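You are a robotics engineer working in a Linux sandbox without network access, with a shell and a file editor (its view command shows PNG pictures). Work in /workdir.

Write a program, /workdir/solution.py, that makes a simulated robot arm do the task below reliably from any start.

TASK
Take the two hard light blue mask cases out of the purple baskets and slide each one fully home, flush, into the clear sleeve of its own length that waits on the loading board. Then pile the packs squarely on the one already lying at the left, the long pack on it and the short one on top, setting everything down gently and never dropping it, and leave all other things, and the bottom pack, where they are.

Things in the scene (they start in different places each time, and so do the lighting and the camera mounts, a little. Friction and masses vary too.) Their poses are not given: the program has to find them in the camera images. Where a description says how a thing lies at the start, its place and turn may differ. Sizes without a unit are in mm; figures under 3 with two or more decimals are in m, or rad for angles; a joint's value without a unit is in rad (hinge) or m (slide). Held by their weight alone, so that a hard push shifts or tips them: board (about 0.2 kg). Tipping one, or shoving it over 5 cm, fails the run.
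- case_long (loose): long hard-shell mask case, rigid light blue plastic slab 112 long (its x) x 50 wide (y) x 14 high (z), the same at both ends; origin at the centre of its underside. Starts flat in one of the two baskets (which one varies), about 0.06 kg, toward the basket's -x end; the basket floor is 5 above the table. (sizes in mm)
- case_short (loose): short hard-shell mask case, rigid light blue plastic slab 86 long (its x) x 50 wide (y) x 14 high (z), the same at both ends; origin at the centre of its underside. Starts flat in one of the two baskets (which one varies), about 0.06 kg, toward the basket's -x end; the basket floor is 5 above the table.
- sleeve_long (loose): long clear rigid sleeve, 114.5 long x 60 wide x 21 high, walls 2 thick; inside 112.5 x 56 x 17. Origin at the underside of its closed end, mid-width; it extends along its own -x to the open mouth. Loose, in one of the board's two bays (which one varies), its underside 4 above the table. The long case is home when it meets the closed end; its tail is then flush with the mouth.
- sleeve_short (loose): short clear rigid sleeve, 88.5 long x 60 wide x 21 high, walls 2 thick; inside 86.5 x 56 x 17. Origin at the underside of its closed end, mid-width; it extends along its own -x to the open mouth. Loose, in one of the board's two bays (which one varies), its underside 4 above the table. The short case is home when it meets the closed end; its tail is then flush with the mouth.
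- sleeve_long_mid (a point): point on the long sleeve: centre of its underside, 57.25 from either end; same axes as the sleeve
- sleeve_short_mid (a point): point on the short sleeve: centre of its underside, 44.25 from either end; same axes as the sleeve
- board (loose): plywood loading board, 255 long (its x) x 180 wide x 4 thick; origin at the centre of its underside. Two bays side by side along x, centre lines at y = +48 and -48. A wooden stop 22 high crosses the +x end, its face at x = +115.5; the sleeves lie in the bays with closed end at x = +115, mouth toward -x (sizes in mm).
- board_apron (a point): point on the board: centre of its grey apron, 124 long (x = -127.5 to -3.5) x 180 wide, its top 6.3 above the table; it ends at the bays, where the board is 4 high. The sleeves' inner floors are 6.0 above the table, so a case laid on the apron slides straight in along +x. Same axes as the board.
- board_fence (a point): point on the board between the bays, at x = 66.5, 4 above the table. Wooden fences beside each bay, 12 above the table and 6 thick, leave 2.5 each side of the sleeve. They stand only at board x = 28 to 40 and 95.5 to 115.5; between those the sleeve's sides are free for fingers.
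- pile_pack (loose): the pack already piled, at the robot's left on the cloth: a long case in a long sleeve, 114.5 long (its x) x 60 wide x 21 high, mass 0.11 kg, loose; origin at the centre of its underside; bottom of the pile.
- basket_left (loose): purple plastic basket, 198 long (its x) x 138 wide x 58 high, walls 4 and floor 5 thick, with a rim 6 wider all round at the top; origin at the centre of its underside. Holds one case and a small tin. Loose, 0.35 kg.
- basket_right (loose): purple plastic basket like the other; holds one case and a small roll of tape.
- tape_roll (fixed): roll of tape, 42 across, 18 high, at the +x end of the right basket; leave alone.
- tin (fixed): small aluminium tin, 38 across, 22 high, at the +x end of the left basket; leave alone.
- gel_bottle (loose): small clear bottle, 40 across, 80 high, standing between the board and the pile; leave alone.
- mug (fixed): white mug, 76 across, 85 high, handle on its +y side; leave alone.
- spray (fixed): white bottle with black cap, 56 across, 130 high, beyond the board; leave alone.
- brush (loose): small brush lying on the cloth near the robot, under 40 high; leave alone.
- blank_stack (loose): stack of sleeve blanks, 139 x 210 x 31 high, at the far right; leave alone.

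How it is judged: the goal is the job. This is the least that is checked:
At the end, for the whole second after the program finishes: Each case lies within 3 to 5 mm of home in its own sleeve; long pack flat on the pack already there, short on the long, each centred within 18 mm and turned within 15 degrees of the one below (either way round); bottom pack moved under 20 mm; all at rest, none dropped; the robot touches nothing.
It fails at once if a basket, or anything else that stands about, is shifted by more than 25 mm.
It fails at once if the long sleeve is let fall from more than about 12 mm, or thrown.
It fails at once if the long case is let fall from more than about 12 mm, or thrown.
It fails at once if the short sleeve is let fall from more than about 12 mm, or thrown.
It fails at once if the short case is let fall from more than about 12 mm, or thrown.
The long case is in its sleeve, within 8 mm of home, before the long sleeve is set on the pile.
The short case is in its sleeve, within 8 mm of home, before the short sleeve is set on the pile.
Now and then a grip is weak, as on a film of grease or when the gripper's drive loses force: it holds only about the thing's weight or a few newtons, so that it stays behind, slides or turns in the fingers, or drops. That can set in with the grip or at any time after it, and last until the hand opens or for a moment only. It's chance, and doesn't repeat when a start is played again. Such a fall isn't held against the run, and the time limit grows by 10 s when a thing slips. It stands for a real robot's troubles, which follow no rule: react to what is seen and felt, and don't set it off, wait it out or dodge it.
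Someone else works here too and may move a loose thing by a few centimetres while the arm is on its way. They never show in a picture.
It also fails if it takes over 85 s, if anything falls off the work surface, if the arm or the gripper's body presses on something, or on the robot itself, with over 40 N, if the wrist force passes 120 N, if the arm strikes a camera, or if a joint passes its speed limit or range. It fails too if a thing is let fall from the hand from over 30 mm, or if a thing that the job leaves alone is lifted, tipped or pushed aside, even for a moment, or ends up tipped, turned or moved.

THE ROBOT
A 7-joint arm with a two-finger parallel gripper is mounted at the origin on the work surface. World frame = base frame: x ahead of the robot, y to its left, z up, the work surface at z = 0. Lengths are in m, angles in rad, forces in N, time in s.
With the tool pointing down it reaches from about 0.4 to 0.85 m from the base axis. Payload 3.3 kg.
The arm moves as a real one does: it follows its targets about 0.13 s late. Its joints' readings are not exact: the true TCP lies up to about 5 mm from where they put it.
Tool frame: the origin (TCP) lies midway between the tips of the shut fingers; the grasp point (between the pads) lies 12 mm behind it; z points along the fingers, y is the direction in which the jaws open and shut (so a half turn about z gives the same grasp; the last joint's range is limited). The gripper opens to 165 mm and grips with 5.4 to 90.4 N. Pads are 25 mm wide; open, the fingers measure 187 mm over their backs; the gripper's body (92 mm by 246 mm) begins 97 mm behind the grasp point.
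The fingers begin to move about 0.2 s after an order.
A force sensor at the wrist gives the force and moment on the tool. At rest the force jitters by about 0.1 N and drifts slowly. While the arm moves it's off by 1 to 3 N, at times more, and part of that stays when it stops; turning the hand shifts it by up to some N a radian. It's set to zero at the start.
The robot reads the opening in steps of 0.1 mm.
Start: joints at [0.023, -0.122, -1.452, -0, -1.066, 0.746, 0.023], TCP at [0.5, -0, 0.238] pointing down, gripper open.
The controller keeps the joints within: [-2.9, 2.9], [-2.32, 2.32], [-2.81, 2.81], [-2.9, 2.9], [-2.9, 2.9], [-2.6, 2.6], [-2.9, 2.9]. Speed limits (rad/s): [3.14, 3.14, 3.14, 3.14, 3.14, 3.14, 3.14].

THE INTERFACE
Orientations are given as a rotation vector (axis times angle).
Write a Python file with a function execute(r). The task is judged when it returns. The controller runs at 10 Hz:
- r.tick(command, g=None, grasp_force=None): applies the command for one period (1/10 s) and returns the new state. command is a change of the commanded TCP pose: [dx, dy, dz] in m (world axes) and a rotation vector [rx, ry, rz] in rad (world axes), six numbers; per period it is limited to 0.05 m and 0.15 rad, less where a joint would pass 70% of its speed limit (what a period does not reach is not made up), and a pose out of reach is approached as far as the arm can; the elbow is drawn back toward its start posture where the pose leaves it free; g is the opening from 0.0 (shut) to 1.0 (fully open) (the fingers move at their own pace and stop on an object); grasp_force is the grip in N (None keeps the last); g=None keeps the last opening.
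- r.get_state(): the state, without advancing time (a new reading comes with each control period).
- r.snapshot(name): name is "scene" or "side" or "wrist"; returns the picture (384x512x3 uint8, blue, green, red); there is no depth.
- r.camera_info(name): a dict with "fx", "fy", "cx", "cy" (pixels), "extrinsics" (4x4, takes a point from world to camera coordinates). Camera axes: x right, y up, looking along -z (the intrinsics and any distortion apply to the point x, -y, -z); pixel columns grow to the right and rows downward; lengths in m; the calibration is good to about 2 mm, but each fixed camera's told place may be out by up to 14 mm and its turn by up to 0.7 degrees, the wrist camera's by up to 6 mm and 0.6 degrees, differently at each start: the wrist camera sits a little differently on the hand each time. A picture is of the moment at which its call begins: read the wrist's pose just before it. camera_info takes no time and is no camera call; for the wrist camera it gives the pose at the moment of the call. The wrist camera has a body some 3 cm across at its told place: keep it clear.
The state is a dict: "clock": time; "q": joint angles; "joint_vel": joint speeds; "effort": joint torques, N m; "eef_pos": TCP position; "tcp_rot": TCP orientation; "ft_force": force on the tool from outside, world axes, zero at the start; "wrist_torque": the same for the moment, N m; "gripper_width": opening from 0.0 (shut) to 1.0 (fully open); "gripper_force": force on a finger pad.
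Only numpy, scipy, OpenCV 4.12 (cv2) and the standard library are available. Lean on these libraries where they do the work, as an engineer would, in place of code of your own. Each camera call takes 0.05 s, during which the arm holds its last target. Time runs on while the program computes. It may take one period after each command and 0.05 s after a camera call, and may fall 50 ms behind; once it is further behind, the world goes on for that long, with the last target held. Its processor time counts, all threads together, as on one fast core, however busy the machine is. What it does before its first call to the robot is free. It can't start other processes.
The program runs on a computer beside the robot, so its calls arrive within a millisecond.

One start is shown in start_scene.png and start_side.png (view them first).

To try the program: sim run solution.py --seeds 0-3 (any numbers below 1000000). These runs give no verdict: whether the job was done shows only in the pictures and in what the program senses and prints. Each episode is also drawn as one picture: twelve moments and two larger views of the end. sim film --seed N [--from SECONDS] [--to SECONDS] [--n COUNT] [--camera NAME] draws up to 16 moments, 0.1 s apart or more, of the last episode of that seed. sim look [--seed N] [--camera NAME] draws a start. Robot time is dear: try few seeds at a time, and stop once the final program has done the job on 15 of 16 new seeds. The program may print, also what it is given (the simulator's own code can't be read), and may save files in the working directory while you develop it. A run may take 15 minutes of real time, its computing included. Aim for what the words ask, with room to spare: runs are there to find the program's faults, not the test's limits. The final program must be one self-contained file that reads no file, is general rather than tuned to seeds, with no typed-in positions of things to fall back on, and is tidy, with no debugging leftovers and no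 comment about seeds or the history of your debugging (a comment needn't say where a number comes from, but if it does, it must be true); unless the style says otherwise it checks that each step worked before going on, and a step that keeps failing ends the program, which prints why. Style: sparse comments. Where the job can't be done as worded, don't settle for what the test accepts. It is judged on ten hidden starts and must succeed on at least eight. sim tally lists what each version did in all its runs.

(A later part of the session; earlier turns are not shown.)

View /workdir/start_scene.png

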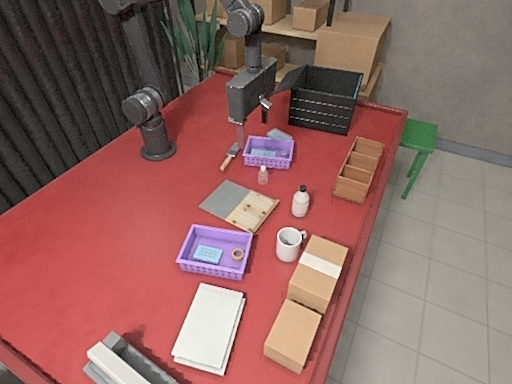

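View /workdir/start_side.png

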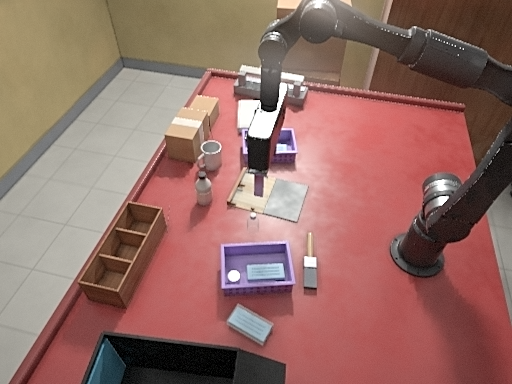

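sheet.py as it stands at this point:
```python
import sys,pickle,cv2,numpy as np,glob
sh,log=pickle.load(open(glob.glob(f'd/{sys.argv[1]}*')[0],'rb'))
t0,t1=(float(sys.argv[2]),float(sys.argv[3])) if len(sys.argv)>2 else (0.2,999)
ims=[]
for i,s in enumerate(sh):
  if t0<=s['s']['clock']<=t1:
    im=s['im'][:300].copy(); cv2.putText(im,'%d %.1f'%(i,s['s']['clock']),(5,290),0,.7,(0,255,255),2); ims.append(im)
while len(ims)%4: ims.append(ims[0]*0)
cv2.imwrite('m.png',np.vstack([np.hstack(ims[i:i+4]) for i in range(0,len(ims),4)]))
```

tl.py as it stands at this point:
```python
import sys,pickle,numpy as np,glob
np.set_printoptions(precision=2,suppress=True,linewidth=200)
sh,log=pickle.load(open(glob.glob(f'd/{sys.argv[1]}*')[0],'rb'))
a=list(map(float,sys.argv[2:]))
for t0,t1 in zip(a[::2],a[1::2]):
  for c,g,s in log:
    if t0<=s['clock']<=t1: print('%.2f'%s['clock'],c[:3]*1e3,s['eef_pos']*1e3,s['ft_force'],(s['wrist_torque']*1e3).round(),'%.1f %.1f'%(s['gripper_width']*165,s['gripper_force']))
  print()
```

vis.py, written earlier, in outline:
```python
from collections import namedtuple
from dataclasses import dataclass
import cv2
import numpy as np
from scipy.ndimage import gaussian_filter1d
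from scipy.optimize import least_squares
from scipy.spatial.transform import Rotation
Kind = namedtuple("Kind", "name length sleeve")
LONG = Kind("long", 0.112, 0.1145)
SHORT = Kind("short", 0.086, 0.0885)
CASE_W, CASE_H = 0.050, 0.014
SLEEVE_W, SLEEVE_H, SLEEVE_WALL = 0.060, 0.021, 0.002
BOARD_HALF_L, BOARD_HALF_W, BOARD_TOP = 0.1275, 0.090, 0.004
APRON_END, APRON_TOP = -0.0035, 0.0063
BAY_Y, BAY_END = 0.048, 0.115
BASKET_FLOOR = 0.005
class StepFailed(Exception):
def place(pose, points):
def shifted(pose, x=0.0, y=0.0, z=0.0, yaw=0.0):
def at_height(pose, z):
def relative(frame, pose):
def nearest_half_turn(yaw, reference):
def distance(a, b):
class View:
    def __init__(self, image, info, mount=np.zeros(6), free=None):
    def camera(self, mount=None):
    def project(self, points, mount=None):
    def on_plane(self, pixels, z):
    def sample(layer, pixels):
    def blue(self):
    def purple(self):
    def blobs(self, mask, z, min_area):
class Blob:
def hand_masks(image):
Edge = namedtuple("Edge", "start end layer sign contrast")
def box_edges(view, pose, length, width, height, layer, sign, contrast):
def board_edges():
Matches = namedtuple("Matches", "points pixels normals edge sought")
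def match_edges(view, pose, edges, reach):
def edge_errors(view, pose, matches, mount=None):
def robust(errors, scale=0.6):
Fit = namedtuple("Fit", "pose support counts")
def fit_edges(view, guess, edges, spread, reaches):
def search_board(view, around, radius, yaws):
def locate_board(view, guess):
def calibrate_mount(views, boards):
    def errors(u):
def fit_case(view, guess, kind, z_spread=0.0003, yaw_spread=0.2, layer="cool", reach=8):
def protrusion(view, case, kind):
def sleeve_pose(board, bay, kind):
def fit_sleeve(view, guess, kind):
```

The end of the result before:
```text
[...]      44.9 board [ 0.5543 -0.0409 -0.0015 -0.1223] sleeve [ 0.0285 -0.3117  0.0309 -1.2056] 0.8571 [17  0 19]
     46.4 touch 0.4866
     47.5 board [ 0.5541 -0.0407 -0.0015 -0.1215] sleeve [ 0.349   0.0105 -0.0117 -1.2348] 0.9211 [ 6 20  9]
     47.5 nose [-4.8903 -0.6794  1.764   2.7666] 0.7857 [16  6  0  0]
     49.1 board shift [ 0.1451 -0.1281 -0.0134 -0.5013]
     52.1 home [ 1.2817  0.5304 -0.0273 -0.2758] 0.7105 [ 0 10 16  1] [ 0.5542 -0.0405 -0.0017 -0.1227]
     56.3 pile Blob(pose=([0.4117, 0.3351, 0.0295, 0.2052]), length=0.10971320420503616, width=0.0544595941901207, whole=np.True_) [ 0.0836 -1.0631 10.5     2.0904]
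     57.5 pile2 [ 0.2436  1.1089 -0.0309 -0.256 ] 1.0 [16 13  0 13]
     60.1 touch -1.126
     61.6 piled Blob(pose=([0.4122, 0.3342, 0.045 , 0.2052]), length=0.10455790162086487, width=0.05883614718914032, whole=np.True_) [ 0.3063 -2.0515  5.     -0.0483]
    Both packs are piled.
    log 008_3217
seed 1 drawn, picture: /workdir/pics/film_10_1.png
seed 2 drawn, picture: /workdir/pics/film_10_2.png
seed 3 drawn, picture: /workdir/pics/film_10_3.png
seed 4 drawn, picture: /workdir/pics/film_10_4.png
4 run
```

```bash
cd /workdir; python3 sheet.py 005 17 26;  python3 tl.py 008 10.8 12.2; python3 tl.py 007 29.8 31.3;  python3 tl.py 005 21.5 22.7; python3 - <<'E'
from vis import *
import pickle,glob
np.set_printoptions(precision=3,suppress=True,linewidth=200)
for k in ('005','006'):
  sh,log=pickle.load(open(glob.glob(f'd/{k}*')[0],'rb'))
  v=View(sh[12]['im'],sh[12]['ci'])
  for l in ('cool','warm','yellow'):print(l,getattr(v,l)[50:110:3,260:280].mean(1))
E
```

View /workdir/m.png

```text
10.82 [-0.08  0.24 -3.14] [ 512.14 -323.63   13.92] [ 0.2  -0.1  -0.23] [16.  4. -4.] 68.1 0.0
10.92 [ 0.05  0.21 -3.12] [ 511.92 -323.51   10.64] [ 0.21  0.34 -0.18] [16. -0.  7.] 68.1 0.0
11.02 [0. 0. 0.] [ 511.72 -323.39    7.81] [ 0.36  0.2  -0.08] [6. 2. 2.] 68.1 0.0
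11.12 [0. 0. 0.] [ 511.67 -323.4     6.87] [0.11 0.01 0.15] [ 8. -6. -2.] 68.1 0.0
11.22 [0. 0. 0.] [ 511.87 -323.5     6.77] [ 0.27 -0.05  0.37] [-0. -6.  5.] 51.6 0.0
11.32 [0. 0. 0.] [ 511.9  -323.5     6.79] [0.12 0.13 0.24] [23. 23.  1.] 49.6 29.9
11.42 [0. 0. 0.] [ 511.95 -323.5     6.8 ] [-0.05  0.19 -0.02] [27.  7.  3.] 49.8 22.4
11.52 [0.   0.   3.56] [ 511.96 -323.52    6.82] [0.22 0.18 0.09] [23.  3. -2.] 49.9 1.7
11.62 [ 0.    0.   12.88] [ 511.91 -323.51    7.67] [ 0.04  0.08 -2.42] [-19. -23.  -0.] 49.9 1.5
11.72 [ 0.    0.   22.21] [ 509.81 -322.46   17.83] [ 0.53  0.88 -2.47] [-12. -10.  -3.] 41.7 0.0
11.82 [0.   0.   7.87] [ 510.59 -323.27   36.67] [ 0.57 -0.4   1.17] [-10.  -9.  -1.] 6.0 0.0
11.92 [ 0.   0.  23.6] [ 513.03 -324.71   51.89] [ 0.54 -0.75 -0.66] [-57. -88.  -7.] 0.7 0.0
12.02 [ 0.    0.   31.47] [ 510.77 -323.08   72.29] [ 0.01 -0.83 -0.78] [  6. -10.  -4.] 0.4 0.0
12.12 [ 0.   0.  23.6] [ 511.37 -323.29  100.03] [ 0.53 -0.36  0.25] [  2. -17.   0.] 0.4 0.0

29.86 [-0.47 -0.42 -3.81] [363.31 387.96  46.81] [-0.13 -0.12 -1.39] [ 9. -8.  0.] 59.7 30.0
29.96 [-0.42 -0.74 -3.64] [361.88 387.06  42.52] [-0.37 -0.61 -1.12] [ 4.  2. -2.] 59.7 30.0
30.06 [ 0.08 -0.42 -3.24] [360.36 385.68  38.38] [ 0.08 -0.14 -1.31] [-30.  29.  -3.] 59.7 30.0
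30.16 [ 0.61  0.06 -2.88] [360.3  385.68  34.83] [-0.47  0.04 -0.8 ] [-15.   9.   1.] 59.7 30.0
30.26 [ 0.63  0.06 -2.73] [360.57 385.9   31.76] [ 0.08 -0.04 -1.1 ] [-9. 16.  4.] 59.7 30.0
30.36 [0. 0. 0.] [360.75 386.19  29.21] [-0.12 -0.04 -1.16] [ 2. 15.  2.] 59.7 30.0
30.46 [0. 0. 0.] [360.96 386.15  28.36] [-0.29 -0.08 -1.28] [-12.  15.  -9.] 59.7 30.0
30.56 [ 0.4 -0.1 -0.7] [361.36 386.24  28.2 ] [ 0.04 -0.09 -1.02] [-5.  8.  4.] 59.7 30.0
30.66 [ 0.26 -0.14 -0.7 ] [361.81 386.    27.71] [-0.3   0.   -0.86] [-1. 13.  3.] 59.7 30.0
30.76 [ 0.11 -0.05 -0.7 ] [362.03 385.95  27.38] [-1.03 -1.35  2.68] [164. 165. 113.] 59.7 30.0
30.86 [0.   0.   1.16] [362.05 385.95  27.35] [-2.05 -2.39  4.44] [222. 265. 193.] 59.7 30.0
30.96 [0. 0. 0.] [362.02 385.94  27.35] [-2.35 -2.92  4.91] [204. 303. 224.] 59.7 30.0
31.06 [0. 0. 0.] [362.05 385.96  27.42] [-2.35 -3.29  5.1 ] [183. 332. 243.] 59.7 30.0
31.16 [0. 0. 0.] [361.97 386.12  27.4 ] [-2.12 -1.9   5.12] [250. 273. 206.] 72.3 0.0
31.26 [0. 0. 0.] [361.98 386.09  27.4 ] [-2.07 -2.05  5.06] [241. 271. 204.] 75.6 0.0

21.51 [ 1.39  0.13 -0.  ] [ 567.05 -116.87    8.37] [ 0.09  0.2  -0.86] [13.  6. -9.] 20.0 0.1
21.61 [ 1.43  0.19 -0.  ] [ 571.18 -116.36    8.45] [ 0.15 -0.17  0.35] [-3.  7. -4.] 20.0 0.0
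21.71 [ 0.95  0.09 -0.03] [ 571.21 -115.46    8.45] [-0.04  0.18  0.38] [11.  3. -2.] 20.0 0.0
21.81 [ 1.42 -0.18 -0.03] [ 571.85 -114.92    8.36] [0.09 0.25 0.46] [ 2. 46. -9.] 20.0 0.1
21.91 [ 1.68 -0.33  0.  ] [ 573.51 -114.98    8.34] [-0.53 -0.27 -0.02] [-0. 45.  1.] 20.0 0.1
22.01 [ 1.59 -0.27  0.01] [ 575.23 -115.48    8.34] [ 0.07  0.29 -0.48] [10. 31. -3.] 20.0 0.1
22.11 [ 1.47 -0.06  0.01] [ 576.88 -116.07    8.35] [ 0.24  0.58 -0.15] [17. 38. -4.] 20.0 0.1
22.21 [-0.01  0.08  0.01] [ 578.2  -116.62    8.36] [ 0.3   0.21 -0.16] [16. 44. -2.] 20.0 0.1
22.31 [0.01 0.31 0.  ] [ 578.47 -116.97    8.35] [-0.25  0.31  0.1 ] [ 72. 130.   7.] 20.0 0.2
22.41 [-11.66  -0.94   0.  ] [ 578.37 -117.3     8.46] [ 0.5   0.5  -0.23] [61.  6. -6.] 20.0 0.1
22.51 [-8.1  -0.65  3.75] [ 572.77 -118.38    9.24] [ 0.29 -0.71  0.26] [ 7.  0. -3.] 20.0 0.0
22.61 [-16.2   -1.31   7.5 ] [ 561.42 -118.86   11.84] [ 1.51  0.18 -0.7 ] [ 13. -71.  -2.] 20.0 0.0

cool [0.089 0.089 0.089 0.089 0.089 0.089 0.089 0.09  0.089 0.089 0.09  0.089 0.089 0.089 0.09  0.089 0.09  0.089 0.089 0.09 ]
warm [-0.157 -0.157 -0.157 -0.157 -0.157 -0.157 -0.158 -0.157 -0.157 -0.157 -0.157 -0.157 -0.157 -0.157 -0.158 -0.157 -0.158 -0.157 -0.157 -0.158]
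yellow [-0.069 -0.07  -0.07  -0.07  -0.069 -0.069 -0.069 -0.069 -0.069 -0.069 -0.069 -0.069 -0.069 -0.069 -0.069 -0.069 -0.07  -0.069 -0.069 -0.07 ]
cool [ 0.073  0.073  0.072  0.073  0.073  0.07   0.057 -0.018 -0.071 -0.077 -0.051 -0.014 -0.005 -0.005 -0.006 -0.007 -0.007 -0.007 -0.008 -0.007]
warm [-0.125 -0.124 -0.125 -0.124 -0.125 -0.121 -0.099  0.037  0.156  0.17   0.093 -0.002 -0.022 -0.021 -0.02  -0.018 -0.017 -0.017 -0.017 -0.017]
yellow [-0.052 -0.052 -0.053 -0.052 -0.052 -0.051 -0.043  0.02   0.086  0.094  0.042 -0.016 -0.027 -0.026 -0.026 -0.025 -0.025 -0.024 -0.025 -0.024]
```

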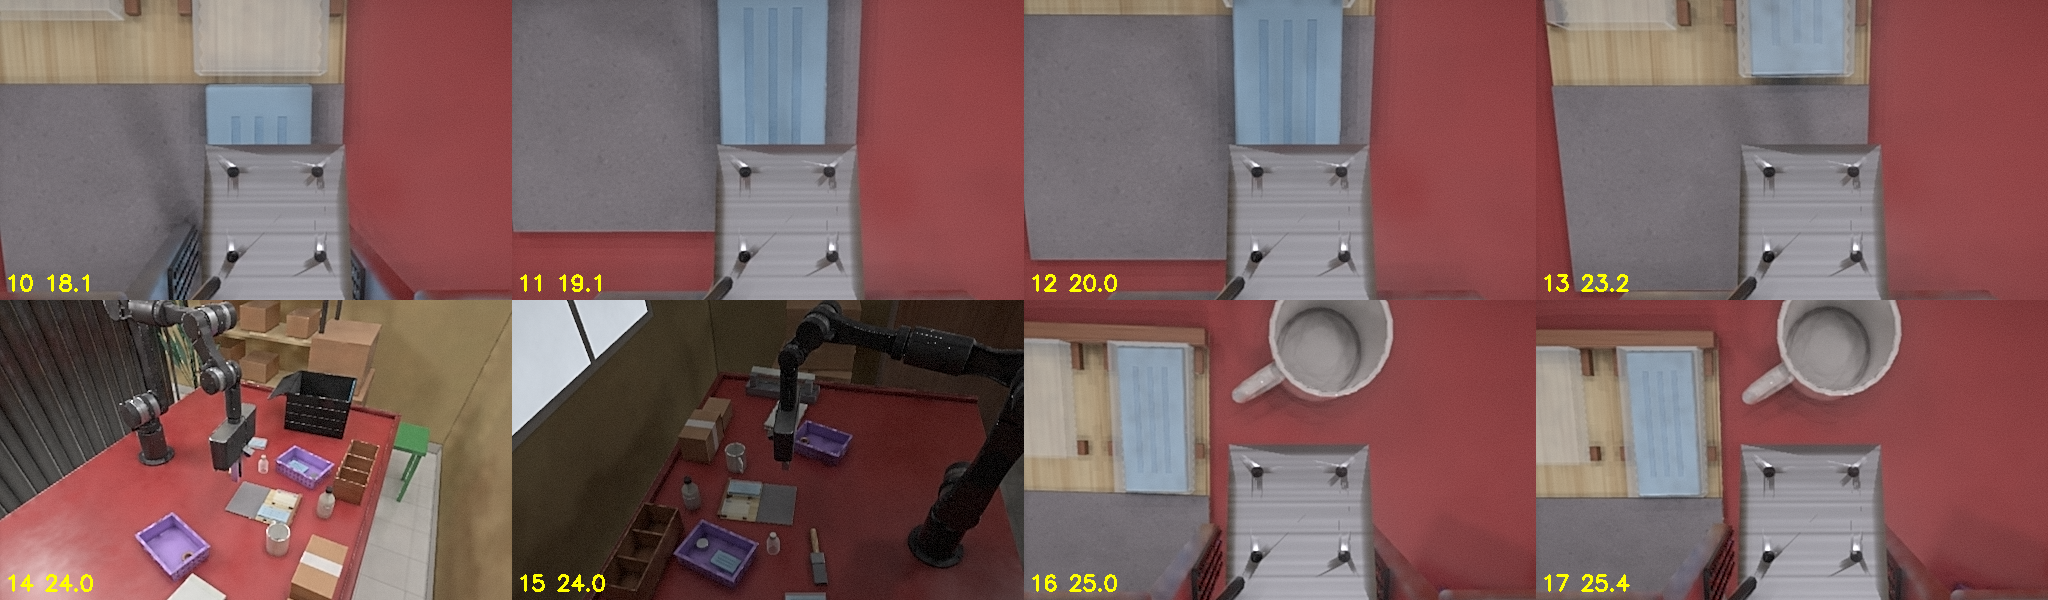

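```bash
cd /workdir; sim film --seed 2 --from 30.9 --to 31.0 --n 1 --camera side; sim film --seed 2 --from 30.9 --to 31.0 --n 1 --camera scene; python3 - <<'E'
from vis import *
import pickle,glob
ims=[]
for k in ('004','005','006','007','008'):
  sh,log=pickle.load(open(glob.glob(f'd/{k}*')[0],'rb'))
  a=cv2.resize(sh[0]['im'][40:160,240:400],None,fx=3.2,fy=3.2,interpolation=2); b=cv2.resize(sh[1]['im'][264:,60:380],None,fx=3.2,fy=3.2,interpolation=2)
  ims.append((255*(np.hstack([a,b])/255)**.55).astype('u1'))
cv2.imwrite('m.png',np.vstack(ims))
E
```

View /workdir/m.png

```text
picture: /workdir/pics/part_0_2.png
picture: /workdir/pics/part_1_2.png
```

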